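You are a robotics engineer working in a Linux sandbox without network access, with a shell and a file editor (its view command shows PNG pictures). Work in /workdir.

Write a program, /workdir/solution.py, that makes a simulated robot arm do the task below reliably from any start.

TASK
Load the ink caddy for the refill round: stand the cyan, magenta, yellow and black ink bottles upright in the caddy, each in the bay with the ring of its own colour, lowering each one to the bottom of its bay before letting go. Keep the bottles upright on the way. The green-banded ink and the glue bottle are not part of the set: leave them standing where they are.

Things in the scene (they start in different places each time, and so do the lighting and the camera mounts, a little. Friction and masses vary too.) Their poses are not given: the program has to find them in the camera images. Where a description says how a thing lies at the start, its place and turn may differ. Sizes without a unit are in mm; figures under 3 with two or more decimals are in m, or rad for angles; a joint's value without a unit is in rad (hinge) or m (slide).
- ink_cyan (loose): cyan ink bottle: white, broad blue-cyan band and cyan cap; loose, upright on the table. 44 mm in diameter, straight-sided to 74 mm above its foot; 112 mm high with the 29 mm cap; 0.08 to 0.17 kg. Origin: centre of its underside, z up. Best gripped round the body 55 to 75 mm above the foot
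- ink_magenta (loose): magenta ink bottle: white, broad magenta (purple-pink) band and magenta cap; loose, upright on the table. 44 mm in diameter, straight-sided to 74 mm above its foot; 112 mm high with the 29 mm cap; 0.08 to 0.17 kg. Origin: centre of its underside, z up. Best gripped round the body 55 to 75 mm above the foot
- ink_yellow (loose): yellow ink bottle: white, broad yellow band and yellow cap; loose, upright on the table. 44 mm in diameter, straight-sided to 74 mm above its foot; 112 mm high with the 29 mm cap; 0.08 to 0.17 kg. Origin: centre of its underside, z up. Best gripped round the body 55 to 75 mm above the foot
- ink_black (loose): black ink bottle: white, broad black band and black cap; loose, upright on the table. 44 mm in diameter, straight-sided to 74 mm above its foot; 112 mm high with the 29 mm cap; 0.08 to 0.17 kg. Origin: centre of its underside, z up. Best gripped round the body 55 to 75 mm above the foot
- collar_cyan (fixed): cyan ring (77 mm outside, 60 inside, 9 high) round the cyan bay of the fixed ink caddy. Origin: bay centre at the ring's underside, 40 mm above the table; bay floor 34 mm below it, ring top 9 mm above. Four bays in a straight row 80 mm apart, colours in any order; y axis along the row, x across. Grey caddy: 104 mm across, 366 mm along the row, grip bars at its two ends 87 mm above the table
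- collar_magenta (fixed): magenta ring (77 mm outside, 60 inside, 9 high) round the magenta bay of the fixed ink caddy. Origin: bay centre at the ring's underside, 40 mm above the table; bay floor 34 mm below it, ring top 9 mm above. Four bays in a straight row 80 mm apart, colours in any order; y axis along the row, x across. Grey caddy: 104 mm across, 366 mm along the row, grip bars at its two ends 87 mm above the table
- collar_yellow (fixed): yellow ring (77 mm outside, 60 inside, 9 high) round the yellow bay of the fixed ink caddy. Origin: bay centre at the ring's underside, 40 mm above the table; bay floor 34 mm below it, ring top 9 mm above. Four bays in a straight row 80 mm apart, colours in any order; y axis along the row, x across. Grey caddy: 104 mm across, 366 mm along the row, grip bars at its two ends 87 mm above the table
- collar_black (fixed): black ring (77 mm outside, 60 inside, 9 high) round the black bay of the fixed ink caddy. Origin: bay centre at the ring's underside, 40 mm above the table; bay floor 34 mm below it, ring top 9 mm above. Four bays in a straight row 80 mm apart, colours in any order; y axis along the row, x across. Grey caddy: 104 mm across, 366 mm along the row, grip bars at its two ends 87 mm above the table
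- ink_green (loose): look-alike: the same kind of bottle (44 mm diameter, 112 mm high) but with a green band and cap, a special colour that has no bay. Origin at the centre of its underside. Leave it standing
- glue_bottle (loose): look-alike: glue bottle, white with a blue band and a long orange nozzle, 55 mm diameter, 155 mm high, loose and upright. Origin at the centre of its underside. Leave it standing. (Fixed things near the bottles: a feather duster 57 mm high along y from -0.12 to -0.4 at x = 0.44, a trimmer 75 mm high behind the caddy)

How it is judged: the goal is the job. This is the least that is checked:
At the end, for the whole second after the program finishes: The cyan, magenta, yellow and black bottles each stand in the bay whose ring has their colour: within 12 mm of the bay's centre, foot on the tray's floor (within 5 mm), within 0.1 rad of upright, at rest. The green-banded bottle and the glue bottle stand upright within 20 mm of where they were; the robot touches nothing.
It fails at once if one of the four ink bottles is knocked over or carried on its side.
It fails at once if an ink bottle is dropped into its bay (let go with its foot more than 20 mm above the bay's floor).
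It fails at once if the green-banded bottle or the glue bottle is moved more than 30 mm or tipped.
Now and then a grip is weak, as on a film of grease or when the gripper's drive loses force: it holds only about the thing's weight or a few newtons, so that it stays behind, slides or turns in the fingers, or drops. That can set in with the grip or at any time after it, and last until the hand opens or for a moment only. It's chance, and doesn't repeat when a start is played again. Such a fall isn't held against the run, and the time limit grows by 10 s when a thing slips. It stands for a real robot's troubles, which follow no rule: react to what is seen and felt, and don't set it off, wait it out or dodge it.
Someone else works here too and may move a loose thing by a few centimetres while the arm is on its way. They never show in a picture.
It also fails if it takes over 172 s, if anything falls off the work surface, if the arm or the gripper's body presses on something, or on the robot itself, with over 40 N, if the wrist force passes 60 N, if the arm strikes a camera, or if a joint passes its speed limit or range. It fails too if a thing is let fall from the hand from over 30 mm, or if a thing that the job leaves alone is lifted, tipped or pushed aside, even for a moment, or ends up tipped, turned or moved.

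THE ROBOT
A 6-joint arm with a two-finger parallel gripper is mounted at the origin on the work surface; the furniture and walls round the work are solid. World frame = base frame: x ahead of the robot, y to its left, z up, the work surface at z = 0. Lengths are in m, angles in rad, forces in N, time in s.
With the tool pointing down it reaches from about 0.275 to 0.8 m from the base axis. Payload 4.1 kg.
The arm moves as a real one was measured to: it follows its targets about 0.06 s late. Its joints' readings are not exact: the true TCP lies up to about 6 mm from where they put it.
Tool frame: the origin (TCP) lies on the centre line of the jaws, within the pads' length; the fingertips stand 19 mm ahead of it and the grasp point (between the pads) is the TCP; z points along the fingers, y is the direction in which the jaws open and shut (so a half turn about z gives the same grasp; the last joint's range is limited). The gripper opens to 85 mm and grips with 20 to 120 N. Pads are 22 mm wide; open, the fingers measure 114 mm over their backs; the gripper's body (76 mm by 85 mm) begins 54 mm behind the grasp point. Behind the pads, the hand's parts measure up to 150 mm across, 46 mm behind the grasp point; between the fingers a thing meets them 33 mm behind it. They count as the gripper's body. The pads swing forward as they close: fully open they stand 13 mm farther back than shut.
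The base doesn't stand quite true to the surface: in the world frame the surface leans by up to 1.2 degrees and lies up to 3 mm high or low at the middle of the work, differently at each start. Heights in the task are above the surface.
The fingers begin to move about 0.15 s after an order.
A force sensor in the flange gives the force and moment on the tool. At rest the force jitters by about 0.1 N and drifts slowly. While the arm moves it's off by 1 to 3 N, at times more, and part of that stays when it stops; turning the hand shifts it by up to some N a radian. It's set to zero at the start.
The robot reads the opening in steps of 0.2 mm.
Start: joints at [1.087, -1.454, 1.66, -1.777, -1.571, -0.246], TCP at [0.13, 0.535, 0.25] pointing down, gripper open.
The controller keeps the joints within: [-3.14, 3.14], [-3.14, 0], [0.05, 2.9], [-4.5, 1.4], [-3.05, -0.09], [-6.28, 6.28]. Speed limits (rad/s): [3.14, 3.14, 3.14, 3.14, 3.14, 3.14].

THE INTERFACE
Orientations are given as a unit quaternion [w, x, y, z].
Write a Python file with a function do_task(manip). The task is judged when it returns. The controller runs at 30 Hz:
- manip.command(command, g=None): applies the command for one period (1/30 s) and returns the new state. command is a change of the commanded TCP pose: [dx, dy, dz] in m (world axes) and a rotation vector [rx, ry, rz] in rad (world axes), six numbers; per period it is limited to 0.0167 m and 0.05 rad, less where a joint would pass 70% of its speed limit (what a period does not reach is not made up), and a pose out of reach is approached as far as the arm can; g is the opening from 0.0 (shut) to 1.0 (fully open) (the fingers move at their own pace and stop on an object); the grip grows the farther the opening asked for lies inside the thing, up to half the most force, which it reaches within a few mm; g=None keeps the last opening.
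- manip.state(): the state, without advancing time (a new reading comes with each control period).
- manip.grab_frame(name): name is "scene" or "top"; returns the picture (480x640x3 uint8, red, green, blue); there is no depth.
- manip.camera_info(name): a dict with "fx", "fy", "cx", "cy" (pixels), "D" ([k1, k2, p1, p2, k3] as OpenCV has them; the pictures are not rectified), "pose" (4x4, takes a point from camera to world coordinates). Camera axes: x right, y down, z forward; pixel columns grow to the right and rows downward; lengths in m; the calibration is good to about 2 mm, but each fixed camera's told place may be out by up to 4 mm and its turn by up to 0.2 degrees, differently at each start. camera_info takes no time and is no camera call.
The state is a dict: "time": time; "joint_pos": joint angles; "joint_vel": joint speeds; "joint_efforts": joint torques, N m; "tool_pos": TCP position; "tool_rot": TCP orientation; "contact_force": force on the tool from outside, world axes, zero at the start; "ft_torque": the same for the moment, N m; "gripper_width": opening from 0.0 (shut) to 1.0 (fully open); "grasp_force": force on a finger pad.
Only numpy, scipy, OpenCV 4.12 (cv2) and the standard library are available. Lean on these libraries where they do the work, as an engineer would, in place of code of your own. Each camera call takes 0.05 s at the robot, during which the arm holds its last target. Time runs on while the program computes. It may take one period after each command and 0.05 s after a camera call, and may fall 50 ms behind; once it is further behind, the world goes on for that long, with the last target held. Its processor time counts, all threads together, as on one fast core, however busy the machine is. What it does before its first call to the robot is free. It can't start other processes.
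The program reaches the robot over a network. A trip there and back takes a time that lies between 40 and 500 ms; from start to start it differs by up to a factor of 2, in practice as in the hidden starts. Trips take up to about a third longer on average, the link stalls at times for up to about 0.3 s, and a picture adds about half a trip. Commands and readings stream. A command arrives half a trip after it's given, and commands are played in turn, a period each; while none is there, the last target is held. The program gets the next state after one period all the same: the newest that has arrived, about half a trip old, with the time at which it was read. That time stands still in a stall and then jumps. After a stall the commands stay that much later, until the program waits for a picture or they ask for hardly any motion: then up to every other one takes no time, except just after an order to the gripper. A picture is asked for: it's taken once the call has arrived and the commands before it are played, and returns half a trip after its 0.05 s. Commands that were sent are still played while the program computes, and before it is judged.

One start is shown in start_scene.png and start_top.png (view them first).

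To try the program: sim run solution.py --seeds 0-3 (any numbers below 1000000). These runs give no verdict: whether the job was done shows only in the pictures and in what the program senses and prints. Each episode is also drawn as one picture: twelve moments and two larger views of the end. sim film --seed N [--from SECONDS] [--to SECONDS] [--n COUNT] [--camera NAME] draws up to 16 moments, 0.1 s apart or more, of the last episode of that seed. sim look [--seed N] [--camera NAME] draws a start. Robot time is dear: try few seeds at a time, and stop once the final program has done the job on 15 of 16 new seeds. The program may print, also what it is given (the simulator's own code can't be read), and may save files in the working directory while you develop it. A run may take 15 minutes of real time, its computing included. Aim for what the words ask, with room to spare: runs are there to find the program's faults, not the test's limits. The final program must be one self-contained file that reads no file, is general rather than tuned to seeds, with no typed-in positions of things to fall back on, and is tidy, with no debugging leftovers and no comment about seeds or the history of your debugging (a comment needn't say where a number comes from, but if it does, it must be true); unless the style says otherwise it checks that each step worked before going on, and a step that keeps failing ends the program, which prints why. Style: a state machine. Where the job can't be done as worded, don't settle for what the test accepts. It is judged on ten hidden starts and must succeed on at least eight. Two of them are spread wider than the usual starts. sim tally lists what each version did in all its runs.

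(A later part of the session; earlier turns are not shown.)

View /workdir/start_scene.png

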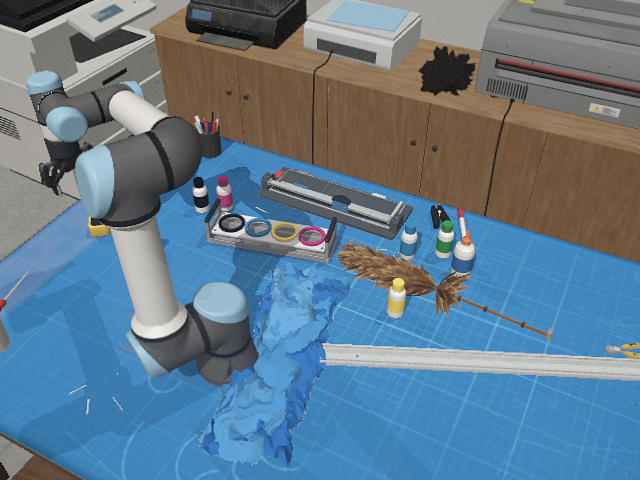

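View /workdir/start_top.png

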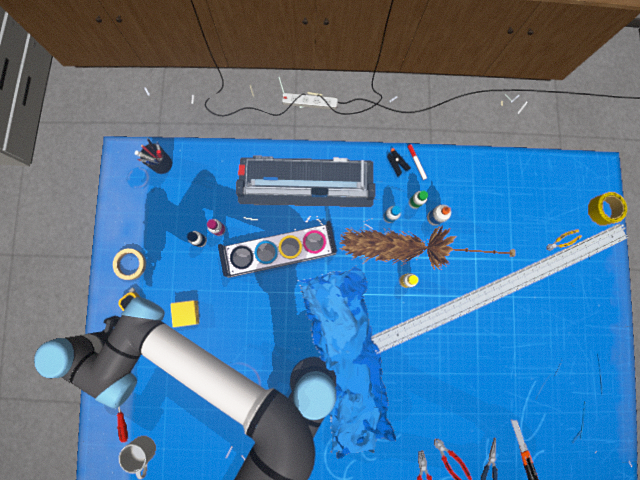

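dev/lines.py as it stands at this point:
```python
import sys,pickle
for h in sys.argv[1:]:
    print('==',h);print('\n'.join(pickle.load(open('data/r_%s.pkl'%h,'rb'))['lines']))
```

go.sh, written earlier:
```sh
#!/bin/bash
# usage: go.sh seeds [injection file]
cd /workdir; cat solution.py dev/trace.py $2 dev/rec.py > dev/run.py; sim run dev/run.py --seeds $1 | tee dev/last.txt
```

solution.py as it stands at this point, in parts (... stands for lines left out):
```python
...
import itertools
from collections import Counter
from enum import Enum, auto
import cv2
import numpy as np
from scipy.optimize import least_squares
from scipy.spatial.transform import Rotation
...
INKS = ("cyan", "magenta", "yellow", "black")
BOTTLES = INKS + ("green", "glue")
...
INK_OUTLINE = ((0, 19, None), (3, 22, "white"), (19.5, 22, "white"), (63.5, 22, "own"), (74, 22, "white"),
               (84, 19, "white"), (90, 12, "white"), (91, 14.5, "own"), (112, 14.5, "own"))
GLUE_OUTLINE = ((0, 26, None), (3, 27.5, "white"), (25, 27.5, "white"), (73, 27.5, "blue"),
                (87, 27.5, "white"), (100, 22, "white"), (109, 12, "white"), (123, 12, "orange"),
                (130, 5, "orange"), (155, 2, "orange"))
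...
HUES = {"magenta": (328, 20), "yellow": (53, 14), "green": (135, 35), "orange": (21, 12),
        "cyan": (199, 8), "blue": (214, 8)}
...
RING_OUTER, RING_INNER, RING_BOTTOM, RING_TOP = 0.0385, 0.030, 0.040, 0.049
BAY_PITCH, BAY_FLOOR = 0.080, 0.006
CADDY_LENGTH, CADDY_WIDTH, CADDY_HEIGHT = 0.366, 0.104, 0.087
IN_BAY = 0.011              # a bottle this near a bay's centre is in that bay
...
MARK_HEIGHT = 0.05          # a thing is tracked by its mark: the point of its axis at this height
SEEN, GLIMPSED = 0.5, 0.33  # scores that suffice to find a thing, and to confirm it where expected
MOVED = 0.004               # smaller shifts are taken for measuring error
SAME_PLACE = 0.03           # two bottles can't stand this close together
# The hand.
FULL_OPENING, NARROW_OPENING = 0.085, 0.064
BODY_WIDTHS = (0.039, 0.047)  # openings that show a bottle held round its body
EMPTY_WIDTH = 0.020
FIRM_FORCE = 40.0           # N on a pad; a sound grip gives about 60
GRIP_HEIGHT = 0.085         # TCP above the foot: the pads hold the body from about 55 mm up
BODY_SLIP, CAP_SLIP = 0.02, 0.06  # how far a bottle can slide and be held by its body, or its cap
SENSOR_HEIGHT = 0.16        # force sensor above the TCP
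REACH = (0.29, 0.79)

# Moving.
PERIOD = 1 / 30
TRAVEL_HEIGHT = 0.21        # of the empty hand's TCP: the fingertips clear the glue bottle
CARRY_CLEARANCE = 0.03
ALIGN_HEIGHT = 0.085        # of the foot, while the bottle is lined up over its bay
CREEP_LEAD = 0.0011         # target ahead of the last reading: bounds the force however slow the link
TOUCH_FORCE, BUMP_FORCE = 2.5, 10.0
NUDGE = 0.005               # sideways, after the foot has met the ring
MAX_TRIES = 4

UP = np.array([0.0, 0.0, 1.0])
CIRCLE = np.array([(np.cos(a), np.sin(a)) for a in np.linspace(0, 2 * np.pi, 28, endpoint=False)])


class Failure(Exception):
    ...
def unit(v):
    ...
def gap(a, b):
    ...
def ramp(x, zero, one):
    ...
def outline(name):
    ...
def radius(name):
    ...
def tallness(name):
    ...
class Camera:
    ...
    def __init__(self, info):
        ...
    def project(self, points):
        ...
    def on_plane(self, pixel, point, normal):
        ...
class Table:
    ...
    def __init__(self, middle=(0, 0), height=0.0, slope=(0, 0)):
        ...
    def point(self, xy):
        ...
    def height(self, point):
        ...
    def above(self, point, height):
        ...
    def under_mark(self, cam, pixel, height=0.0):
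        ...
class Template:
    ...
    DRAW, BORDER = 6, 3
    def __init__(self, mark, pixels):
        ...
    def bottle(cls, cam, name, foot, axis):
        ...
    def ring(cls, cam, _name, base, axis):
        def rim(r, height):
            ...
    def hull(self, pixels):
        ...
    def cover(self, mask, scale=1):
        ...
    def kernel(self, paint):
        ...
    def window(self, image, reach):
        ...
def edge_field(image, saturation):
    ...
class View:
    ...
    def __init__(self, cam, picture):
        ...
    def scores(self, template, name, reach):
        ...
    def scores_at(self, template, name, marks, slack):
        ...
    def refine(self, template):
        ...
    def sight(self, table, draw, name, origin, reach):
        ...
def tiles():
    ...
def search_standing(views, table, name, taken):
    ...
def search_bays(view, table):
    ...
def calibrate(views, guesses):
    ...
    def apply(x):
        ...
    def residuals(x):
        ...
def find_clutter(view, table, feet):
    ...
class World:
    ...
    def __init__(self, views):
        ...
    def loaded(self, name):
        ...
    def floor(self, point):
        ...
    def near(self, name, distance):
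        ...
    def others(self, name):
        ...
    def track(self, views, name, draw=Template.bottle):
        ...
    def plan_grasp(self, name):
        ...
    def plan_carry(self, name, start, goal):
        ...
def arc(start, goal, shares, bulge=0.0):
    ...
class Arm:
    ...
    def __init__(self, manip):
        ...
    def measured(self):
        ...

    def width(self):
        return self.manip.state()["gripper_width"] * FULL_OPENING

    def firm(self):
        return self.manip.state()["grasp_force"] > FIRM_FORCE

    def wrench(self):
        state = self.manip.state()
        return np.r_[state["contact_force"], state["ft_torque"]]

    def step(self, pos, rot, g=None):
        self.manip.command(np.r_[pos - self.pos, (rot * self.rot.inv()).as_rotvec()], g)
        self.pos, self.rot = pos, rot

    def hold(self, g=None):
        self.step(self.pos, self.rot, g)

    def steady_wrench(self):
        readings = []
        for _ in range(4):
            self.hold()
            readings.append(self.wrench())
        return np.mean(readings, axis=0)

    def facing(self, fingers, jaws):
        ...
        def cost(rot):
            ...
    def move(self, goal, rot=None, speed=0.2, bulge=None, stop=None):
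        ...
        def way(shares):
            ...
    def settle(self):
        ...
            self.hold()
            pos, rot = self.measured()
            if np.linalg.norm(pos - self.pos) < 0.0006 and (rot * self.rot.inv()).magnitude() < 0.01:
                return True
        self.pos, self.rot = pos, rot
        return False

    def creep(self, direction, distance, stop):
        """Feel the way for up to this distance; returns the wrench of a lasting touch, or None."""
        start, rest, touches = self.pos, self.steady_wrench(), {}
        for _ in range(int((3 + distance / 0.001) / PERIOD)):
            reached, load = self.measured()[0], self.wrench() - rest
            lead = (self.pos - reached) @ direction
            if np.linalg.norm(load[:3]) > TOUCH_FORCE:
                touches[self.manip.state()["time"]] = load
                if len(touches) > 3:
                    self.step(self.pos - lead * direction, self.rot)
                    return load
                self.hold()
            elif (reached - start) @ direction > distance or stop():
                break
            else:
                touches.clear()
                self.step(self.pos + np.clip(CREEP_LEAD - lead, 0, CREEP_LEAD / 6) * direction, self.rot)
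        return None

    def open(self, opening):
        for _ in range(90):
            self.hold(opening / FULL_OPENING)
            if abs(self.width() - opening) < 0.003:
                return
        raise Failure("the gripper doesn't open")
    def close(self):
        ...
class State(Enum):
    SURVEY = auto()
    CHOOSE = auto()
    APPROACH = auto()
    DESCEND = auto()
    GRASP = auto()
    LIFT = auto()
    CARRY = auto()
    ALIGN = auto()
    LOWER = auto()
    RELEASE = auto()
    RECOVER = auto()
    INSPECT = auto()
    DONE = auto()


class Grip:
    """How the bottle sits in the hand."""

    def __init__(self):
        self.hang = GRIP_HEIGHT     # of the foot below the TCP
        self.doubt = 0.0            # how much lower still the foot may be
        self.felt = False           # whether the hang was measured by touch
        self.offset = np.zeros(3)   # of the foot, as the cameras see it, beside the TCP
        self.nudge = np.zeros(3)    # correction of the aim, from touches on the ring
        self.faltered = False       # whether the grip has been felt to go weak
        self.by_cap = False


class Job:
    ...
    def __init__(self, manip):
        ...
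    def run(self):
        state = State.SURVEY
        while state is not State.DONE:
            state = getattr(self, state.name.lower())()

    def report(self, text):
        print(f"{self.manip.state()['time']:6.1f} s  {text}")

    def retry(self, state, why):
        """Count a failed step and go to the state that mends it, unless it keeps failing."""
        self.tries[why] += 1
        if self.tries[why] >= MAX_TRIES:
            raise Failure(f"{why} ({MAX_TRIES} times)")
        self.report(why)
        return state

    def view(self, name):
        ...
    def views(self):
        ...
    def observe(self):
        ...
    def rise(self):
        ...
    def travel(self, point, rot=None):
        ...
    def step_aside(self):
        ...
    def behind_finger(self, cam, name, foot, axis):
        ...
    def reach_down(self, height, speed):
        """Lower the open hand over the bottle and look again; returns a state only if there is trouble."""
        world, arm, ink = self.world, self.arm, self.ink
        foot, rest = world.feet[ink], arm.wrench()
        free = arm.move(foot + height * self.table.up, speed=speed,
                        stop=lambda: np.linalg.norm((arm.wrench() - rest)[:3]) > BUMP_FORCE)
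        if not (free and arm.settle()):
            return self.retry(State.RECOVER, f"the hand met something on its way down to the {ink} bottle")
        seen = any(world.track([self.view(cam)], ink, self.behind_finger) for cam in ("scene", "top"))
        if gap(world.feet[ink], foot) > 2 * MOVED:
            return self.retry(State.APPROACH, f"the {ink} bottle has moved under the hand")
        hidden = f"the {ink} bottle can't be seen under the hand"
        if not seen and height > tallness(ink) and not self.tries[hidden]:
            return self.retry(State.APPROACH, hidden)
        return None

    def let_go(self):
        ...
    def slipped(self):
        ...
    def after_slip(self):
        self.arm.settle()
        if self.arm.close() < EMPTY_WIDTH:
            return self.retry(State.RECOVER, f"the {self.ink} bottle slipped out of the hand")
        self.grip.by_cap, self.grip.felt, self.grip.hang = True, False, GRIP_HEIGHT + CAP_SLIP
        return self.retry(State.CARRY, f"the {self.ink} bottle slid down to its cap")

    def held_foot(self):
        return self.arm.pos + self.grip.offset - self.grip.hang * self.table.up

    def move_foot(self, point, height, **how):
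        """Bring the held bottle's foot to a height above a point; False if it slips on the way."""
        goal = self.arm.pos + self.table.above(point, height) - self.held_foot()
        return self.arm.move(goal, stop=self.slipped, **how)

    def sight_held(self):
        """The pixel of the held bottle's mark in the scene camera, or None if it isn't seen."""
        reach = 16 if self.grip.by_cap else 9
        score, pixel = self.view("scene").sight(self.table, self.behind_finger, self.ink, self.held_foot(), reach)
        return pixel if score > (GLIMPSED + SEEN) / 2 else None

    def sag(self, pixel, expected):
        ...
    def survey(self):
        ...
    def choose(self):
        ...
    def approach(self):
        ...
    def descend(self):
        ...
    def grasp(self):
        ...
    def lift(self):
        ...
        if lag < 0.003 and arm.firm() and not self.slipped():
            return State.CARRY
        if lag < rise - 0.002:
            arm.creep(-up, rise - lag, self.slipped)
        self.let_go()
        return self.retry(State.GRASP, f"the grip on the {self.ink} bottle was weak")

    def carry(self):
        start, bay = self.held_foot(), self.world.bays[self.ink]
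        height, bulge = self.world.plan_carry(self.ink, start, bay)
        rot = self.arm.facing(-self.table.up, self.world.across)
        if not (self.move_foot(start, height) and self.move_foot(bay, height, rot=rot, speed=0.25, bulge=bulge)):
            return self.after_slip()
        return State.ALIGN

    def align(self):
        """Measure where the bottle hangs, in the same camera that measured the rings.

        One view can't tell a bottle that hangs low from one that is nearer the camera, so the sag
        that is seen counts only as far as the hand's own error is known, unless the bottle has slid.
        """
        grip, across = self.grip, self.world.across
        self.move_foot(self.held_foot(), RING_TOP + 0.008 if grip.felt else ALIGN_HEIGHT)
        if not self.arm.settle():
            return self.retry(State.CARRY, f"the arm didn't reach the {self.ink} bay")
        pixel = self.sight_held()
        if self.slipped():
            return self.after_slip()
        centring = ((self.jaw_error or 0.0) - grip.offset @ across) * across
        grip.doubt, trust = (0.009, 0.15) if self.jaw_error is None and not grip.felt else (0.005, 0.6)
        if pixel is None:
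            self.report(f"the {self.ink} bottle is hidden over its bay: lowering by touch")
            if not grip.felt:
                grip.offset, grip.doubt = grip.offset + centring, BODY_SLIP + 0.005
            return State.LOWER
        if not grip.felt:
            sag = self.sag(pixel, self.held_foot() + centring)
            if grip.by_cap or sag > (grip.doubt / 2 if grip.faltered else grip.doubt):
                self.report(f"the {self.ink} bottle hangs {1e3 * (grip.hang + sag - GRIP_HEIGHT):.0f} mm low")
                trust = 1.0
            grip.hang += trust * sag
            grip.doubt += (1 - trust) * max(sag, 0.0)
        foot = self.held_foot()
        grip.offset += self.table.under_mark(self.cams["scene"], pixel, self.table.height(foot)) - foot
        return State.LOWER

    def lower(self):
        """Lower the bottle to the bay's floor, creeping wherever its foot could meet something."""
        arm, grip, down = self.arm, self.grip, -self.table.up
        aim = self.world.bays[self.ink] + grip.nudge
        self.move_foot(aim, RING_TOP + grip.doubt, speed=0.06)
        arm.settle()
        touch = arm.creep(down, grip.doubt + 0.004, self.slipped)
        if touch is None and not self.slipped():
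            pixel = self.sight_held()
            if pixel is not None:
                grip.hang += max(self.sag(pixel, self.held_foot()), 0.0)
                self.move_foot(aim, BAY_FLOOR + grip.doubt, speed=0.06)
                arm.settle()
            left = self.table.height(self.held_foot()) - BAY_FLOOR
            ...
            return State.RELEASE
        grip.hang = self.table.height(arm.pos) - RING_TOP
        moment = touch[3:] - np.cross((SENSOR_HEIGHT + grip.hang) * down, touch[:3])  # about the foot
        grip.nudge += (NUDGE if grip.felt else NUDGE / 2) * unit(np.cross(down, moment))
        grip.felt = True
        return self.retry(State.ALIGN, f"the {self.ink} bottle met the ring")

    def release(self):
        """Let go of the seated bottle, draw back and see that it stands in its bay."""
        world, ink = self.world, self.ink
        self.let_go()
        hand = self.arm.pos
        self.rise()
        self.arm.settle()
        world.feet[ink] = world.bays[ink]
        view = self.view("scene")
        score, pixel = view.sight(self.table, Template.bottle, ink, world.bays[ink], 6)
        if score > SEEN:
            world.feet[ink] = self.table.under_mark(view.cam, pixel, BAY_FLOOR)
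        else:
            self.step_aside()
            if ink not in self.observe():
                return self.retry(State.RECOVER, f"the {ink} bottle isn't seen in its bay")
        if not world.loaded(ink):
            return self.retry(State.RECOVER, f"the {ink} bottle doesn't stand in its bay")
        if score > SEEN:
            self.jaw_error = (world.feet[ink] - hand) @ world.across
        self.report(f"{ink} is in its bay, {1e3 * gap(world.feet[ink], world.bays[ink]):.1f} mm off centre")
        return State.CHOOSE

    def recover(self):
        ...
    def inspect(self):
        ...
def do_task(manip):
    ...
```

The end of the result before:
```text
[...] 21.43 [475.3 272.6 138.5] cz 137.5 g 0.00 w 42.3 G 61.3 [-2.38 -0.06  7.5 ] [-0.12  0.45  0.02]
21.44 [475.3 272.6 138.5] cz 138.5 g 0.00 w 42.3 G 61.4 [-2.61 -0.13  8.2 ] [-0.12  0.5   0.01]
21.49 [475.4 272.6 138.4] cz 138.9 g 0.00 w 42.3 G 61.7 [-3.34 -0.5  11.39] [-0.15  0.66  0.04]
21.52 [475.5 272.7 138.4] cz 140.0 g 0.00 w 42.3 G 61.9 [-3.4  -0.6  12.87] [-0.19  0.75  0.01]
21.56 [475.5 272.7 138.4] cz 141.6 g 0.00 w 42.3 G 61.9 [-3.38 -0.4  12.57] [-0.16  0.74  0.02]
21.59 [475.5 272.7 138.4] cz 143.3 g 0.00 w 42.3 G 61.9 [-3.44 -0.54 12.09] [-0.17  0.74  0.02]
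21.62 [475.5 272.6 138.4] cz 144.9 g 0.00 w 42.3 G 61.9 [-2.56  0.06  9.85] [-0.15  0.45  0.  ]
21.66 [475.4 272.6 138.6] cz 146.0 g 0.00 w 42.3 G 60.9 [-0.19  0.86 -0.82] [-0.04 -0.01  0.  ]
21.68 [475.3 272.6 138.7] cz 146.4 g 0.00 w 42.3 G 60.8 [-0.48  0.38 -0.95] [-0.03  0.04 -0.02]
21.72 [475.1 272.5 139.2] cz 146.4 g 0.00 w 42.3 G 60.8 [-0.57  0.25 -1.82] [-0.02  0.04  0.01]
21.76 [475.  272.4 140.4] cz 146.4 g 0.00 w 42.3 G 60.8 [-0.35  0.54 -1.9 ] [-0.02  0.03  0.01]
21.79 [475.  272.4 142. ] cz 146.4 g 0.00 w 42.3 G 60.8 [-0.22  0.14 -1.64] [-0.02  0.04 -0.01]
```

```bash
cd /workdir; python3 - <<'E'
s=open('solution.py').read()
def rep(a,b):
    global s
    assert s.count(a)==1,a
    s=s.replace(a,b)
def between(a,b,new):
    global s
    i=s.index(a);j=s.index(b,i);s=s[:i]+new+s[j:]
rep("SENSOR_HEIGHT = 0.16        # force sensor above the TCP\n","")
rep("NUDGE = 0.005               # sideways, after the foot has met the ring\n","""# Aims in the bay, tried in turn while the foot meets the ring. The centre comes twice, as the
# first touch tells how low the bottle hangs and so improves the camera's measure.
AIMS = 0.007 * np.array([(0, 0, 0), (0, 0, 0), (1, 0, 0), (-1, 0, 0), (0, 1, 0), (0, -1, 0)])
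""")
between("    def wrench(self)","    def step(",'''    def force(self):
        return np.array(self.manip.state()["contact_force"], float)

''')
s=s.replace("steady_wrench","steady_force").replace("readings.append(self.wrench())","readings.append(self.force())")
between("    def creep(","    def open(",'''    def creep(self, direction, distance, stop):
        """Feel the way for up to this distance; True if a touch was felt in several readings running."""
        start, rest, touches = self.pos, self.steady_force(), set()
        for _ in range(int((3 + distance / 0.001) / PERIOD)):
            reached = self.measured()[0]
            lead = (self.pos - reached) @ direction
            if np.linalg.norm(self.force() - rest) > TOUCH_FORCE:
                touches.add(self.manip.state()["time"])
                if len(touches) >= 3:
                    self.step(self.pos - lead * direction, self.rot)
                    return True
                self.hold()
            elif (reached - start) @ direction > distance or stop():
                break
            else:
                touches.clear()
                self.step(self.pos + np.clip(CREEP_LEAD - lead, 0, CREEP_LEAD / 6) * direction, self.rot)
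        return False

''')
rep("        self.nudge = np.zeros(3)    # correction of the aim, from touches on the ring\n","")
rep("self.felt = False           # whether the hang was measured by touch","self.ring_touches = 0       # after the first, the hang is known by touch")
rep("world.feet[ink], arm.wrench()","world.feet[ink], arm.force()")
rep("np.linalg.norm((arm.wrench() - rest)[:3])","np.linalg.norm(arm.force() - rest)")
rep("self.grip.by_cap, self.grip.felt, self.grip.hang = True, False, GRIP_HEIGHT + CAP_SLIP","self.grip = Grip(by_cap=True)")
rep("    def __init__(self):\n        self.hang = GRIP_HEIGHT     # of the foot below the TCP","    def __init__(self, by_cap=False):\n        self.by_cap = by_cap\n        self.hang = GRIP_HEIGHT + (CAP_SLIP if by_cap else 0.0)  # of the foot below the TCP")
rep("        self.by_cap = False\n","")
between("    def retry(","    def view(",'''    def retry(self, state, why, limit=MAX_TRIES):
        """Count a failed step and go to the state that mends it, unless it keeps failing."""
        self.tries[why] += 1
        if self.tries[why] >= limit:
            raise Failure(f"{why} ({limit} times)")
        self.report(why)
        return state

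''')
rep('''    def sight_held(self):''','''    def carry_to(self, point):
        """Take the held bottle up and over to above a point; False if it slips on the way."""
        start = self.held_foot()
        height, bulge = self.world.plan_carry(self.ink, start, point)
        rot = self.arm.facing(-self.table.up, self.world.across)
        return self.move_foot(start, height) and self.move_foot(point, height, rot=rot, speed=0.25, bulge=bulge)

    def sight_held(self):''')
rep('''    # States
''','''    def measure_grip(self):
        """Measure where the bottle hangs, in a camera that measured the rings; False if it isn't seen.

        One view can't tell a bottle that hangs low from one that is nearer the camera, so the sag
        that is seen counts only as far as the hand's own error is known, unless the bottle has slid.
        """
        grip, across, pixel = self.grip, self.world.across, self.sight_held()
        if pixel is None or self.slipped():
            return False
        if not grip.ring_touches:
            grip.doubt, trust = (0.009, 0.15) if self.jaw_error is None else (LEAST_DOUBT, 0.6)
            sag = self.sag(pixel, self.held_foot() + ((self.jaw_error or 0.0) - grip.offset @ across) * across)
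            if grip.by_cap or sag > (grip.doubt / 2 if grip.faltered else grip.doubt):
                self.report(f"the {self.ink} bottle hangs {1e3 * (grip.hang + sag - GRIP_HEIGHT):.0f} mm low")
                trust = 1.0
            grip.hang += trust * sag
            grip.doubt += (1 - trust) * max(sag, 0.0)
        foot = self.held_foot()
        grip.offset += self.table.under_mark(self.cams["scene"], pixel, self.table.height(foot)) - foot
        return True

    # States
''')
rep("CREEP_LEAD = ","LEAST_DOUBT = 0.005         # creeping starts at least this far before the foot should touch\nCREEP_LEAD = ")
between("    def carry(self)","    def release(",'''    def carry(self):
        return State.ALIGN if self.carry_to(self.world.bays[self.ink]) else self.after_slip()

    def align(self):
        """Measure the bottle over its bay or, if the arm hides it there, off to the side."""
        bay = self.world.bays[self.ink]
        if not self.move_foot(self.held_foot(), ALIGN_HEIGHT):
            return self.after_slip()
        if not self.arm.settle():
            return self.retry(State.CARRY, f"the arm didn't reach the {self.ink} bay")
        if self.measure_grip() or self.grip.ring_touches:
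            return State.LOWER
        if not self.carry_to(Rotation.from_rotvec(-0.6 * UP).apply(bay)):
            return self.after_slip()
        self.arm.settle()
        if not self.measure_grip():
            self.report(f"the {self.ink} bottle can't be seen in the hand: lowering it by touch")
            self.grip.doubt = BODY_SLIP + LEAST_DOUBT
        return State.LOWER if self.carry_to(bay) else self.after_slip()

    def lower(self):
        """Lower the bottle to the bay's floor, creeping wherever its foot could meet something."""
        arm, grip, down = self.arm, self.grip, -self.table.up
        aim = self.world.bays[self.ink] + AIMS[grip.ring_touches]
        self.move_foot(aim, RING_TOP + grip.doubt, speed=0.06)
        arm.settle()
        touched = arm.creep(down, grip.doubt + LEAST_DOUBT, self.slipped)
        if not touched and not self.slipped():
            pixel = self.sight_held()
            if pixel is not None:
                grip.hang += max(self.sag(pixel, self.held_foot()), 0.0)
                self.move_foot(aim, BAY_FLOOR + grip.doubt, speed=0.06)
                arm.settle()
            left = self.table.height(self.held_foot()) - BAY_FLOOR
            touched = arm.creep(down, left + (CAP_SLIP if grip.by_cap else BODY_SLIP), self.slipped)
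        if self.slipped():
            return self.after_slip()
        if not touched:
            return self.retry(State.ALIGN, f"the floor of the {self.ink} bay wasn't felt")
        if self.table.height(self.held_foot()) < (BAY_FLOOR + RING_TOP) / 2:
            return State.RELEASE
        grip.hang, grip.doubt = self.table.height(arm.pos) - RING_TOP, LEAST_DOUBT
        grip.ring_touches += 1
        self.move_foot(aim, RING_TOP + LEAST_DOUBT)
        return self.retry(State.ALIGN if grip.ring_touches == 1 else State.LOWER,
                          f"the {self.ink} bottle met the ring", len(AIMS))

''')
open('solution.py','w').write(s)
E
cat > dev/inj1.py <<'E'

# 1st bottle: hidden over its bay. 2nd: wrong aim once. 3rd: blind with wrong aim. 4th: let slip 8 mm above the bay floor.
_order=[];_inj=set()
_lo=Job.lower;_sh=Job.sight_held;_mf=Job.move_foot
def _k(self):
    if self.ink not in _order:_order.append(self.ink)
    return _order.index(self.ink)
def _sight_held(self):
    k=_k(self);over=gap(self.arm.pos,self.world.bays[self.ink])<0.03
    if over and k==0 or k==2 and self.table.height(self.arm.pos)>0.11: return None
    return _sh(self)
Job.sight_held=_sight_held
def _lower(self):
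    k=_k(self)
    if k in(1,2) and k not in _inj:
        _inj.add(k);self.grip.offset=self.grip.offset-np.array([0.003,0.011,0] if k==1 else [0.009,0,0])
    return _lo(self)
Job.lower=_lower
def _move_foot(self,p,h,**kw):
    r=_mf(self,p,h,**kw)
    if _k(self)==3 and h<0.025 and 3 not in _inj:
        _inj.add(3);self.arm.settle();self.arm.open(0.06);self.arm.move(self.arm.pos+0.04*UP);self.arm.close()
    return r
Job.move_foot=_move_foot
E
dev/go.sh 7 dev/inj1.py; python3 dev/lines.py 30f6b9 | cut -c1-150
```

```text
seed 7: ran (133.2 s, 1.65 s of it while the program computed)
  peaks (forces smoothed over 0.04 s; joint_speed as a share of its limit): {'wrist_N': 16.17, 'joint_speed': 0.3}
  printed:
    rec 30f6b9
      10.5 s  the grip on the yellow bottle was weak
      35.3 s  yellow is in its bay, 0.9 mm off centre
      49.7 s  the cyan bottle met the ring
      58.4 s  cyan is in its bay, 1.6 mm off centre
      72.2 s  the magenta bottle can't be seen in the hand: lowering it by touch
      81.4 s  the magenta bottle met the ring
      84.5 s  the magenta bottle met the ring
      86.6 s  the magenta bottle met the ring
     100.0 s  magenta is in its bay, 3.3 mm off centre
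     120.0 s  the black bottle slid down to its cap
     121.9 s  the black bottle hangs 42 mm low
     129.7 s  black is in its bay, 1.6 mm off centre
     131.7 s  the caddy is loaded
seed 7 drawn, picture: /workdir/pics/film_27_7.png
1 run
== 30f6b9
   1.9 SURVEY None  
   1.9 CHOOSE yellow [0.601 0.328 0.007] room 0.025 [1.   0.08 0.  ] 0.085 
   4.9 APPROACH yellow  cyT 0.66(0.2,0.4) cyS 0.71(-0.1,0.1) maT 0.81(0.3,0.2) maS 0.92(-0.3,0.4) yeT 0.10(-83.9,-56.2) yeS 0.94(0.3,0.1) blT 0.77(0.1
   6.0 DESCEND yellow  yeS 0.94(0.5,0.2)
   8.8 GRASP yellow  yeS 0.92(0.0,0.4)
  10.5 LIFT yellow  yeS 0.92(4.9,1.0) yeS 0.94(-9.2,-9.1)
  12.6 GRASP yellow  yeS 0.92(4.3,0.2)
  14.0 LIFT yellow  yeS 0.93(4.8,0.5) yeS 0.92(4.0,0.1)
  15.6 CARRY yellow  
  20.1 ALIGN yellow  yeS 0.83(1.6,0.2) sag -1.3
  33.5 LOWER yellow foot 5.3 doubt 9.0 
  35.3 RELEASE yellow jaw 2.2 yeS 0.76(0.9,-0.2)
  35.3 CHOOSE cyan [ 0.623 -0.289 -0.005] room 0.025 [ 0.98 -0.18 -0.  ] 0.085 
  38.5 APPROACH cyan  cyT 0.10(53.0,-62.5) cyS 0.75(-0.1,0.1) maT 0.02(-92.7,-36.3) maS 0.91(-0.4,0.4) yeT 0.64(1.5,1.7) yeS 0.00(65.2,144.9) blT 0.20
  39.6 DESCEND cyan  cyS 0.75(-0.0,-0.0)
  42.4 GRASP cyan  cyS 0.73(-0.2,0.2)
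  43.7 LIFT cyan  cyS 0.72(-0.3,-0.4) cyS 0.71(-0.3,0.0)
  45.9 CARRY cyan  
  46.8 ALIGN cyan  cyS 0.60(1.7,2.0) sag 0.3
  49.7 LOWER cyan foot 54.0 doubt 5.0 
  50.7 ALIGN cyan  cyS 0.62(0.3,9.3)
  56.6 LOWER cyan foot 5.5 doubt 5.0 cyS 0.66(-0.9,-0.2) sag 0.8
  58.4 RELEASE cyan jaw 0.9 cyS 0.66(1.6,0.3)
  58.4 CHOOSE magenta [ 0.595 -0.394 -0.007] room 0.025 [1.   0.08 0.  ] 0.085 
  61.2 APPROACH magenta  cyT 0.66(0.5,0.1) cyS 0.64(-0.3,0.2) maT 0.36(0.4,0.4) maS 0.87(0.1,0.2) yeT 0.64(1.5,1.7) yeS 0.12(-0.1,0.1) blT 0.54(0.3,-0
  62.3 DESCEND magenta  maS 0.87(-0.2,0.4)
  65.0 GRASP magenta  maS 0.84(0.1,0.3)
  66.3 LIFT magenta  maS 0.82(-1.3,-0.3) maS 0.81(-2.1,-0.1)
  69.6 CARRY magenta  
  73.9 ALIGN magenta  
  81.4 LOWER magenta foot 54.0 doubt 5.0 
  82.0 ALIGN magenta  
  84.5 LOWER magenta foot 54.0 doubt 5.0 
  86.6 LOWER magenta foot 54.0 doubt 5.0 
  98.1 LOWER magenta foot 5.9 doubt 5.0 
 100.0 RELEASE magenta jaw 1.2 maS 0.71(3.1,1.2)
 100.0 CHOOSE black [ 0.447 -0.483 -0.009] room 0.025 [ 1. -0.  0.] 0.085 
 103.6 APPROACH black  cyT 0.66(0.5,0.4) cyS 0.65(-0.2,0.2) maT 0.63(1.8,1.2) maS 0.14(-60.2,-62.7) yeT 0.63(1.5,1.8) yeS 0.26(-0.5,-0.6) blT 0.56(-0.
 104.7 DESCEND black  blS 0.87(1.1,0.7)
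 107.5 GRASP black  blS 0.80(-0.1,0.9)
 108.7 LIFT black  blS 0.84(0.4,0.1) blS 0.89(0.6,0.8)
 112.0 CARRY black  
 113.1 ALIGN black  blS 0.67(4.6,2.9) sag -3.1
 120.0 LOWER black foot -10.5 doubt 0.0 blS 0.67(-0.4,-0.1) sag 0.4
 121.0 CARRY black  
 121.9 ALIGN black  blS 0.71(21.2,12.3) sag -17.5
 127.9 LOWER black foot 7.4 doubt 5.0 blS 0.76(0.6,0.7) sag -0.6
 129.7 RELEASE black jaw 2.6 blS 0.69(1.4,0.8)
 129.7 CHOOSE black [0.477 0.114 0.008] room 0.025 [1.   0.08 0.  ] 0.085 
 131.7 INSPECT black  cyT 0.65(0.5,0.2) cyS 0.63(-0.2,0.2) maT 0.62(1.7,1.1) maS 0.70(-0.5,-0.3) yeT 0.63(1.5,1.6) yeS 0.73(-0.1,0.0) blT 0.64(0.5,0.5
```

```bash
cd /workdir; cat solution.py > dev/surv.py; cat >> dev/surv.py <<'E'

def do_task(manip):
    import pickle
    j=Job(manip);v=j.views()
    sc=[search_standing(v,Table(),n,[])[0] for n in BOTTLES];rs=search_bays(v[0],Table())[0]
    w=World(v)
    F=np.array([w.feet[n] for n in INKS]);r=np.hypot(F[:,0],F[:,1]);B=np.array(list(w.bays.values()))
    e=np.array([[x.sight(w.table,Template.bottle,n,w.bays[n],3)[0] for n in INKS] for x in v])
    print('R min sc %.2f %s row %.2f r %.2f-%.2f y %.2f %.2f room %.3f leftbay %s yaw %.2f empty %s'%(min(sc),BOTTLES[np.argmin(sc)][:2],rs,r.min(),r.max(),F[:,1].min(),F[:,1].max(),min(w.plan_grasp(n)[0] for n in INKS),B[B[:,1].argmax(),:2].round(2),np.arctan(w.across[1]/w.across[0]),e.ravel().round(2)))
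E
sim run dev/surv.py --seeds 100-123 | grep -v -e peaks -e printed | paste - - | cut -c1-9,50-
```

```bash
cd /workdir; sed -n '/^# -* moving/,$p' solution.py; python3 -m pyflakes solution.py 2>&1 | head; awk 'length>115' solution.py
```

```text
seed 100:gram computed)	    R min sc 0.65 gl row 0.42 r 0.58-0.71 y -0.33 0.43 room 0.025 leftbay [0.42 0.22] yaw 0.01 empty [0.11 0.17 0.03 0.03 0.08 0.07 0.03 0.17]
seed 101:gram computed)	    R min sc 0.70 cy row 0.78 r 0.42-0.71 y -0.37 0.46 room 0.025 leftbay [0.37 0.35] yaw 0.22 empty [0.16 0.09 0.11 0.11 0.14 0.06 0.05 0.11]
seed 102:gram computed)	    R min sc 0.73 cy row 0.65 r 0.43-0.66 y -0.33 0.38 room 0.025 leftbay [0.4  0.35] yaw 0.11 empty [0.16 0.15 0.08 0.13 0.09 0.1  0.07 0.18]
seed 103:gram computed)	    R min sc 0.64 cy row 0.75 r 0.46-0.69 y -0.32 0.41 room 0.025 leftbay [0.4  0.25] yaw 0.31 empty [0.16 0.11 0.12 0.09 0.13 0.08 0.07 0.11]
seed 104:gram computed)	    R min sc 0.65 cy row 0.67 r 0.61-0.72 y -0.37 0.48 room 0.024 leftbay [0.45 0.33] yaw 0.05 empty [0.1  0.13 0.15 0.15 0.11 0.11 0.07 0.15]
seed 105:gram computed)	    R min sc 0.59 cy row 0.74 r 0.48-0.69 y -0.43 0.37 room 0.025 leftbay [0.38 0.39] yaw 0.18 empty [0.09 0.16 0.13 0.17 0.06 0.06 0.07 0.08]
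seed 106:gram computed)	    R min sc 0.75 cy row 0.80 r 0.44-0.68 y -0.30 0.36 room 0.025 leftbay [0.4  0.27] yaw 0.17 empty [0.15 0.06 0.01 0.19 0.01 0.02 0.03 0.11]
seed 107:gram computed)	    R min sc 0.71 cy row 0.84 r 0.43-0.68 y -0.36 0.19 room 0.025 leftbay [0.34 0.37] yaw 0.26 empty [0.16 0.1  0.16 0.13 0.08 0.03 0.05 0.03]
seed 108:gram computed)	    R min sc 0.72 gr row 0.74 r 0.45-0.68 y -0.38 0.34 room 0.025 leftbay [0.4  0.24] yaw 0.13 empty [0.07 0.19 0.11 0.08 0.13 0.08 0.06 0.19]
seed 109:gram computed)	    R min sc 0.65 cy row 0.76 r 0.46-0.68 y -0.44 -0.26 room 0.025 leftbay [0.4  0.28] yaw 0.12 empty [0.12 0.17 0.07 0.02 0.16 0.09 0.07 0.12]
seed 110:gram computed)	    R min sc 0.71 gl row 0.80 r 0.42-0.65 y -0.44 0.40 room 0.025 leftbay [0.38 0.36] yaw 0.18 empty [0.12 0.08 0.02 0.17 0.09 0.1  0.05 0.08]
seed 111:gram computed)	    R min sc 0.77 cy row 0.80 r 0.65-0.71 y -0.33 0.42 room 0.025 leftbay [0.39 0.23] yaw 0.23 empty [0.03 0.   0.1  0.17 0.13 0.08 0.03 0.14]
seed 112:gram computed)	    R min sc 0.68 cy row 0.75 r 0.61-0.66 y -0.37 0.40 room 0.024 leftbay [0.46 0.21] yaw 0.01 empty [0.08 0.17 0.12 0.07 0.11 0.06 0.05 0.06]
seed 113:gram computed)	    R min sc 0.65 cy row 0.63 r 0.42-0.69 y -0.36 0.40 room 0.025 leftbay [0.41 0.24] yaw 0.22 empty [0.1  0.   0.   0.09 0.03 0.05 0.05 0.08]
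seed 114:gram computed)	    R min sc 0.67 cy row 0.78 r 0.43-0.68 y -0.34 0.43 room 0.025 leftbay [0.37 0.23] yaw 0.25 empty [0.12 0.   0.03 0.1  0.14 0.04 0.05 0.07]
seed 115:gram computed)	    R min sc 0.63 cy row 0.77 r 0.46-0.72 y -0.50 0.27 room 0.025 leftbay [0.39 0.22] yaw 0.29 empty [0.   0.13 0.12 0.1  0.07 0.15 0.06 0.02]
seed 116:gram computed)	    R min sc 0.55 cy row 0.71 r 0.43-0.70 y -0.48 -0.26 room 0.025 leftbay [0.36 0.3 ] yaw 0.34 empty [0.12 0.09 0.11 0.13 0.09 0.04 0.07 0.09]
seed 117:gram computed)	    R min sc 0.76 gl row 0.86 r 0.56-0.71 y -0.33 0.34 room 0.025 leftbay [0.38 0.33] yaw 0.13 empty [0.16 0.15 0.13 0.08 0.06 0.07 0.05 0.01]
seed 118:gram computed)	    R min sc 0.68 cy row 0.74 r 0.61-0.71 y -0.42 0.38 room 0.025 leftbay [0.44 0.24] yaw 0.08 empty [0.18 0.12 0.   0.1  0.07 0.08 0.04 0.1 ]
seed 119:ram computed)	    R min sc 0.63 gl row 0.70 r 0.64-0.72 y -0.42 0.34 room 0.025 leftbay [0.46 0.29] yaw 0.05 empty [0.07 0.12 0.16 0.17 0.08 0.07 0.06 0.13]
seed 120:with an error, or used up its computing time (0.74 s)	    Traceback (most recent call last):
      Filo_task	        w=World(v)
      Fil_init__	        raise Failure(f"the {name} bottle can't be found")
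    progrnd	seed 121: ran (5.0 s, 2.77 s of it while the program computed)
    R min -0.31 room 0.025 leftbay [0.39 0.37] yaw 0.21 empty [0.12 0.16 0.14 0.1  0.14 0.12 0.1  0.18]	seed 122: ran (4.48 s, 2.65 s of it while the program computed)
    R min 0.44 room 0.025 leftbay [0.46 0.32] yaw 0.07 empty [0.12 0.19 0.13 0.13 0.09 0.1  0.08 0.16]	seed 123: ran (4.65 s, 2.67 s of it while the program computed)
    R min 0.40 room 0.025 leftbay [0.43 0.25] yaw 0.07 empty [0.09 0.04 0.   0.13 0.11 0.06 0.05 0.12]	24 run
```

```text
# ---------------------------------------------------------------------------------- moving

def arc(start, goal, shares, bulge=0.0):
    """Points of a way that swings round the robot's base."""
    ends = np.array([(np.hypot(p[0], p[1]), np.arctan2(p[1], p[0]), p[2]) for p in (start, goal)])
    r, angle, z = (ends[0] + shares[:, None] * (ends[1] - ends[0])).T
    r = r + bulge * np.sin(np.pi * shares)
    return np.c_[r * np.cos(angle), r * np.sin(angle), z]


class Arm:
    """Streams smooth motions and keeps account of the commanded TCP pose."""

    def __init__(self, manip):
        self.manip = manip
        self.pos, self.rot = self.measured()

    def measured(self):
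        state = self.manip.state()
        return np.array(state["tool_pos"], float), Rotation.from_quat(np.roll(state["tool_rot"], -1))

    def width(self):
        return self.manip.state()["gripper_width"] * FULL_OPENING

    def firm(self):
        return self.manip.state()["grasp_force"] > FIRM_FORCE

    def force(self):
        return np.array(self.manip.state()["contact_force"], float)

    def step(self, pos, rot, g=None):
        self.manip.command(np.r_[pos - self.pos, (rot * self.rot.inv()).as_rotvec()], g)
        self.pos, self.rot = pos, rot

    def hold(self, g=None):
        self.step(self.pos, self.rot, g)

    def steady_force(self):
        readings = []
        for _ in range(4):
            self.hold()
            readings.append(self.force())
        return np.mean(readings, axis=0)

    def facing(self, fingers, jaws):
        """The orientation with these finger and jaw directions that needs least turning of the wrist."""
        wrist = self.manip.state()["joint_pos"][5]

        def cost(rot):
            turn = (self.rot.inv() * rot).as_rotvec()[2]
            return abs(turn) + 10 * max(abs(wrist + turn) - 3.0, 0)

        return min((Rotation.from_matrix(np.c_[np.cross(y, fingers), y, fingers]) for y in (jaws, -jaws)),
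                   key=cost)

    def move(self, goal, rot=None, speed=0.2, bulge=None, stop=None):
        """Move straight, or round the base if a bulge is given. False if stop() cut the move short."""
        start, start_rot = self.pos, self.rot
        turn = np.zeros(3) if rot is None else (rot * start_rot.inv()).as_rotvec()

        def way(shares):
            return start + shares[:, None] * (goal - start) if bulge is None else arc(start, goal, shares, bulge)

        length = np.linalg.norm(np.diff(way(np.linspace(0, 1, 20)), axis=0), axis=1).sum()
        swing = abs(np.arctan2(goal[1], goal[0]) - np.arctan2(start[1], start[0]))
        seconds = max(length / speed, np.sqrt(5 * length), swing + np.linalg.norm(turn), 0.2)
        shares = (1 - np.cos(np.linspace(0, np.pi, int(seconds / PERIOD) + 2)[1:])) / 2
        for share, pos in zip(shares, way(shares)):
            self.step(pos, Rotation.from_rotvec(share * turn) * start_rot)
            if stop and stop():
                return False
        return True

    def settle(self):
        """Wait for the arm to arrive. If it doesn't, go on from where it is and return False."""
        for _ in range(60):
            self.hold()
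            pos, rot = self.measured()
            if np.linalg.norm(pos - self.pos) < 0.0006 and (rot * self.rot.inv()).magnitude() < 0.01:
                return True
        self.pos, self.rot = pos, rot
        return False

    def creep(self, direction, distance, stop):
        """Feel the way for up to this distance; True if a touch was felt in several readings running."""
        start, rest, touches = self.pos, self.steady_force(), set()
        for _ in range(int((3 + distance / 0.001) / PERIOD)):
            reached = self.measured()[0]
            lead = (self.pos - reached) @ direction
            if np.linalg.norm(self.force() - rest) > TOUCH_FORCE:
                touches.add(self.manip.state()["time"])
                if len(touches) >= 3:
                    self.step(self.pos - lead * direction, self.rot)
                    return True
                self.hold()
            elif (reached - start) @ direction > distance or stop():
                break
            else:
                touches.clear()
                self.step(self.pos + np.clip(CREEP_LEAD - lead, 0, CREEP_LEAD / 6) * direction, self.rot)
        return False

    def open(self, opening):
        for _ in range(90):
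            self.hold(opening / FULL_OPENING)
            if abs(self.width() - opening) < 0.003:
                return
        raise Failure("the gripper doesn't open")

    def close(self):
        """Close the fingers gently until they stand still; returns the opening left."""
        for opening in np.arange(min(self.width(), 0.068), BODY_WIDTHS[0], -0.0012):
            self.hold(opening / FULL_OPENING)
        widths = []
        for _ in range(40):
            self.hold(0.0)
            widths.append(self.width())
            if widths[-1] < EMPTY_WIDTH or self.firm() and len(widths) > 5 and np.ptp(widths[-5:]) < 0.0005:
                break
        return widths[-1]


# ---------------------------------------------------------------------------------- the job

class State(Enum):
    SURVEY = auto()
    CHOOSE = auto()
    APPROACH = auto()
    DESCEND = auto()
    GRASP = auto()
    LIFT = auto()
    CARRY = auto()
    ALIGN = auto()
    LOWER = auto()
    RELEASE = auto()
    RECOVER = auto()
    INSPECT = auto()
    DONE = auto()


class Grip:
    """How the bottle sits in the hand."""

    def __init__(self, by_cap=False):
        self.by_cap = by_cap
        self.hang = GRIP_HEIGHT + (CAP_SLIP if by_cap else 0.0)  # of the foot below the TCP
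        self.doubt = 0.0            # how much lower still the foot may be
        self.ring_touches = 0       # after the first, the hang is known by touch
        self.offset = np.zeros(3)   # of the foot, as the cameras see it, beside the TCP
        self.faltered = False       # whether the grip has been felt to go weak


class Job:
    """The state machine: each State has a method of its name, which returns the next State."""

    def __init__(self, manip):
        self.manip = manip
        self.cams = {name: Camera(manip.camera_info(name)) for name in ("top", "scene")}
        self.arm = Arm(manip)
        self.home = self.arm.pos
        self.tries = Counter()
        self.world = self.table = self.ink = self.grip = None
        self.jaw_error = None       # of the hand at the caddy, across the row; learnt from each bottle

    def run(self):
        state = State.SURVEY
        while state is not State.DONE:
            state = getattr(self, state.name.lower())()

    def report(self, text):
        print(f"{self.manip.state()['time']:6.1f} s  {text}")

    def retry(self, state, why, limit=MAX_TRIES):
        """Count a failed step and go to the state that mends it, unless it keeps failing."""
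        self.tries[why] += 1
        if self.tries[why] >= limit:
            raise Failure(f"{why} ({limit} times)")
        self.report(why)
        return state

    def view(self, name):
        return View(self.cams[name], self.manip.grab_frame(name))

    def views(self):
        return [self.view(name) for name in self.cams]

    def observe(self):
        """Update the places of the standing bottles; returns the names of those that were seen."""
        views = self.views()
        return {name for name in BOTTLES if self.world.track(views, name)}

    def rise(self):
        if self.table.height(self.arm.pos) < TRAVEL_HEIGHT - 0.001:
            self.arm.move(self.table.above(self.arm.pos, TRAVEL_HEIGHT))

    def travel(self, point, rot=None):
        """Take the empty hand over everything to above a point."""
        self.rise()
        self.arm.move(self.table.above(point, TRAVEL_HEIGHT), rot, speed=0.29, bulge=0.0)

    def step_aside(self):
        """Swing the arm outward, so that the top camera sees what was under the hand."""
        self.travel(Rotation.from_rotvec(np.copysign(0.4, self.arm.pos[1]) * UP).apply(self.arm.pos))
        self.arm.settle()

    def behind_finger(self, cam, name, foot, axis):
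        """The template of a bottle between the jaws, without what the nearer finger hides."""
        arm = self.arm
        side = np.sign(arm.rot.apply([0, 1, 0]) @ (cam.pos - arm.pos))
        pad = arm.width() / 2 - 0.002
        finger = itertools.product((-0.017, 0.017), (side * pad, side * (pad + 0.02)), (0.034, -0.1))
        hang = self.grip.hang if self.grip else self.table.height(arm.pos) - self.table.height(foot)
        template = Template.bottle(cam, name, foot, axis)
        template.visible = ~template.hull(cam.project(foot + hang * axis + arm.rot.apply(list(finger))))
        return template

    def reach_down(self, height, speed):
        """Lower the open hand over the bottle and look again; returns a state only if there is trouble."""
        world, arm, ink = self.world, self.arm, self.ink
        foot, rest = world.feet[ink], arm.force()
        free = arm.move(foot + height * self.table.up, speed=speed,
                        stop=lambda: np.linalg.norm(arm.force() - rest) > BUMP_FORCE)
        if not (free and arm.settle()):
            return self.retry(State.RECOVER, f"the hand met something on its way down to the {ink} bottle")
        seen = any(world.track([self.view(cam)], ink, self.behind_finger) for cam in ("scene", "top"))
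        if gap(world.feet[ink], foot) > 2 * MOVED:
            return self.retry(State.APPROACH, f"the {ink} bottle has moved under the hand")
        hidden = f"the {ink} bottle can't be seen under the hand"
        if not seen and height > tallness(ink) and not self.tries[hidden]:
            return self.retry(State.APPROACH, hidden)
        return None

    def let_go(self):
        self.arm.open(np.clip(self.arm.width(), NARROW_OPENING, FULL_OPENING))
        self.grip = None

    def slipped(self):
        """Watch the grip; True once the bottle has slid off the place where it was held."""
        self.grip.faltered |= not self.arm.firm()
        return self.arm.width() < (EMPTY_WIDTH if self.grip.by_cap else BODY_WIDTHS[0])

    def after_slip(self):
        self.arm.settle()
        if self.arm.close() < EMPTY_WIDTH:
            return self.retry(State.RECOVER, f"the {self.ink} bottle slipped out of the hand")
        self.grip = Grip(by_cap=True)
        return self.retry(State.CARRY, f"the {self.ink} bottle slid down to its cap")

    def held_foot(self):
        return self.arm.pos + self.grip.offset - self.grip.hang * self.table.up

    def move_foot(self, point, height, **how):
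        """Bring the held bottle's foot to a height above a point; False if it slips on the way."""
        goal = self.arm.pos + self.table.above(point, height) - self.held_foot()
        return self.arm.move(goal, stop=self.slipped, **how)

    def carry_to(self, point):
        """Take the held bottle up and over to above a point; False if it slips on the way."""
        start = self.held_foot()
        height, bulge = self.world.plan_carry(self.ink, start, point)
        rot = self.arm.facing(-self.table.up, self.world.across)
        return self.move_foot(start, height) and self.move_foot(point, height, rot=rot, speed=0.25, bulge=bulge)

    def sight_held(self):
        """The pixel of the held bottle's mark in the scene camera, or None if it isn't seen."""
        reach = 16 if self.grip.by_cap else 9
        score, pixel = self.view("scene").sight(self.table, self.behind_finger, self.ink, self.held_foot(), reach)
        return pixel if score > (GLIMPSED + SEEN) / 2 else None

    def sag(self, pixel, expected):
        """How far below the expected point the held foot is, given that the jaws keep it centred."""
        mark = self.cams["scene"].on_plane(pixel, expected, self.world.across)
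        return self.table.height(expected) + MARK_HEIGHT - self.table.height(mark)

    def measure_grip(self):
        """Measure where the bottle hangs, in a camera that measured the rings; False if it isn't seen.

        One view can't tell a bottle that hangs low from one that is nearer the camera, so the sag
        that is seen counts only as far as the hand's own error is known, unless the bottle has slid.
        """
        grip, across, pixel = self.grip, self.world.across, self.sight_held()
        if pixel is None or self.slipped():
            return False
        if not grip.ring_touches:
            grip.doubt, trust = (0.009, 0.15) if self.jaw_error is None else (LEAST_DOUBT, 0.6)
            sag = self.sag(pixel, self.held_foot() + ((self.jaw_error or 0.0) - grip.offset @ across) * across)
            if grip.by_cap or sag > (grip.doubt / 2 if grip.faltered else grip.doubt):
                self.report(f"the {self.ink} bottle hangs {1e3 * (grip.hang + sag - GRIP_HEIGHT):.0f} mm low")
                trust = 1.0
            grip.hang += trust * sag
            grip.doubt += (1 - trust) * max(sag, 0.0)
        foot = self.held_foot()
        grip.offset += self.table.under_mark(self.cams["scene"], pixel, self.table.height(foot)) - foot
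        return True

    # States

    def survey(self):
        """Find everything; if something is hidden, stretch the arm to take its elbow out of the view."""
        try:
            self.world = World(self.views())
        except Failure as why:
            state = self.retry(State.SURVEY, str(why))
            self.arm.move(self.arm.pos * (1.08, 1.08, 1.0))
            self.arm.settle()
            return state
        self.table = self.world.table
        return State.CHOOSE

    def choose(self):
        """Take the bottle with most room round it, and of equals the nearest."""
        world = self.world
        left = [name for name in INKS if not world.loaded(name)]
        if not left:
            return State.INSPECT
        self.ink = max(left, key=lambda n: world.plan_grasp(n)[0] - 0.01 * gap(world.feet[n], self.arm.pos))
        return State.APPROACH

    def approach(self):
        """Hover over the bottle, and check that it and its neighbours still stand where they did."""
        world, arm, ink = self.world, self.arm, self.ink
        before, neighbours = dict(world.feet), world.near(ink, 0.13)
        room, jaws, opening = world.plan_grasp(ink)
        arm.hold(opening / FULL_OPENING)
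        self.travel(before[ink], arm.facing(-self.table.up, jaws))
        if not arm.settle():
            return self.retry(State.APPROACH, f"the arm didn't reach the {ink} bottle")
        seen = self.observe()
        if not neighbours <= seen:
            self.step_aside()
            seen |= self.observe()
        if ink not in seen:
            return self.retry(State.RECOVER, f"the {ink} bottle is no longer where it was")
        if any(gap(world.feet[name], before[name]) > MOVED for name in world.near(ink, 0.13)):
            return self.retry(State.CHOOSE, f"the {ink} bottle or one beside it was moved")
        if room < 0.002:
            return self.retry(State.CHOOSE, f"the fingers have no room round the {ink} bottle")
        arm.open(opening)
        self.travel(before[ink])
        return State.DESCEND

    def descend(self):
        """Bring the fingertips to just above the cap."""
        return self.reach_down(tallness(self.ink) + 0.035, 0.15) or State.GRASP

    def grasp(self):
        """Put the fingers round the bottle's body and close them."""
        trouble = self.reach_down(GRIP_HEIGHT, 0.06)
        if trouble:
            return trouble
        if not BODY_WIDTHS[0] < self.arm.close() < BODY_WIDTHS[1]:
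            return self.retry(State.RECOVER, f"the fingers didn't close on the {self.ink} bottle's body")
        self.grip = Grip()
        return State.LIFT

    def lift(self):
        """Lift a little. Unless the bottle comes along in a firm grip, set it down and grip it anew."""
        arm, cam, up, rise = self.arm, self.cams["scene"], self.table.up, 0.012
        start, before = arm.pos, self.sight_held()
        arm.move(start + rise * up, speed=0.03)
        arm.settle()
        after, lag = self.sight_held(), 0.0
        if before is not None and after is not None:
            expected = cam.project(arm.pos) - cam.project(start)
            lag = rise * (1 - (after - before) @ expected / (expected @ expected))
        if lag < 0.003 and arm.firm() and not self.slipped():
            return State.CARRY
        if lag < rise - 0.002:
            arm.creep(-up, rise - lag, self.slipped)
        self.let_go()
        return self.retry(State.GRASP, f"the grip on the {self.ink} bottle was weak")

    def carry(self):
        return State.ALIGN if self.carry_to(self.world.bays[self.ink]) else self.after_slip()

    def align(self):
        """Measure the bottle over its bay or, if the arm hides it there, off to the side."""
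        bay = self.world.bays[self.ink]
        if not self.move_foot(self.held_foot(), ALIGN_HEIGHT):
            return self.after_slip()
        if not self.arm.settle():
            return self.retry(State.CARRY, f"the arm didn't reach the {self.ink} bay")
        if self.measure_grip() or self.grip.ring_touches:
            return State.LOWER
        if not self.carry_to(Rotation.from_rotvec(-0.6 * UP).apply(bay)):
            return self.after_slip()
        self.arm.settle()
        if not self.measure_grip():
            self.report(f"the {self.ink} bottle can't be seen in the hand: lowering it by touch")
            self.grip.doubt = BODY_SLIP + LEAST_DOUBT
        return State.LOWER if self.carry_to(bay) else self.after_slip()

    def lower(self):
        """Lower the bottle to the bay's floor, creeping wherever its foot could meet something."""
        arm, grip, down = self.arm, self.grip, -self.table.up
        aim = self.world.bays[self.ink] + AIMS[grip.ring_touches]
        self.move_foot(aim, RING_TOP + grip.doubt, speed=0.06)
        arm.settle()
        touched = arm.creep(down, grip.doubt + LEAST_DOUBT, self.slipped)
        if not touched and not self.slipped():
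            pixel = self.sight_held()
            if pixel is not None:
                grip.hang += max(self.sag(pixel, self.held_foot()), 0.0)
                self.move_foot(aim, BAY_FLOOR + grip.doubt, speed=0.06)
                arm.settle()
            left = self.table.height(self.held_foot()) - BAY_FLOOR
            touched = arm.creep(down, left + (CAP_SLIP if grip.by_cap else BODY_SLIP), self.slipped)
        if self.slipped():
            return self.after_slip()
        if not touched:
            return self.retry(State.ALIGN, f"the floor of the {self.ink} bay wasn't felt")
        if self.table.height(self.held_foot()) < (BAY_FLOOR + RING_TOP) / 2:
            return State.RELEASE
        grip.hang, grip.doubt = self.table.height(arm.pos) - RING_TOP, LEAST_DOUBT
        grip.ring_touches += 1
        self.move_foot(aim, RING_TOP + LEAST_DOUBT)
        return self.retry(State.ALIGN if grip.ring_touches == 1 else State.LOWER,
                          f"the {self.ink} bottle met the ring", len(AIMS))

    def release(self):
        """Let go of the seated bottle, draw back and see that it stands in its bay."""
        world, ink = self.world, self.ink
        self.let_go()
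        hand = self.arm.pos
        self.rise()
        self.arm.settle()
        world.feet[ink] = world.bays[ink]
        view = self.view("scene")
        score, pixel = view.sight(self.table, Template.bottle, ink, world.bays[ink], 6)
        if score > SEEN:
            world.feet[ink] = self.table.under_mark(view.cam, pixel, BAY_FLOOR)
        else:
            self.step_aside()
            if ink not in self.observe():
                return self.retry(State.RECOVER, f"the {ink} bottle isn't seen in its bay")
        if not world.loaded(ink):
            return self.retry(State.RECOVER, f"the {ink} bottle doesn't stand in its bay")
        if score > SEEN:
            self.jaw_error = (world.feet[ink] - hand) @ world.across
        self.report(f"{ink} is in its bay, {1e3 * gap(world.feet[ink], world.bays[ink]):.1f} mm off centre")
        return State.CHOOSE

    def recover(self):
        """Clear the view and search the whole table for the bottle that went astray."""
        world, ink = self.world, self.ink
        self.let_go()
        self.travel(self.home)
        self.arm.settle()
        views = self.views()
        for name in world.others(ink):
            world.track(views, name)
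        score, world.feet[ink] = search_standing(views, self.table, ink, world.others(ink).values())
        if score < SEEN or not world.track(views, ink):
            return self.retry(State.RECOVER, f"the {ink} bottle isn't standing anywhere in sight")
        return State.CHOOSE

    def inspect(self):
        """With the arm out of the way, see that all four bottles stand in their bays."""
        last = min(self.world.bays.values(), key=lambda bay: bay[1])
        self.travel(Rotation.from_rotvec(-0.4 * UP).apply(last))
        self.arm.settle()
        seen = self.observe()
        for self.ink in INKS:
            if self.ink not in seen or not self.world.loaded(self.ink):
                return self.retry(State.RECOVER, f"the {self.ink} bottle isn't seen in its bay")
        self.report("the caddy is loaded")
        return State.DONE


def do_task(manip):
    job = Job(manip)
    try:
        job.run()
    except Failure as why:
        job.report(f"stopped: {why}")
```

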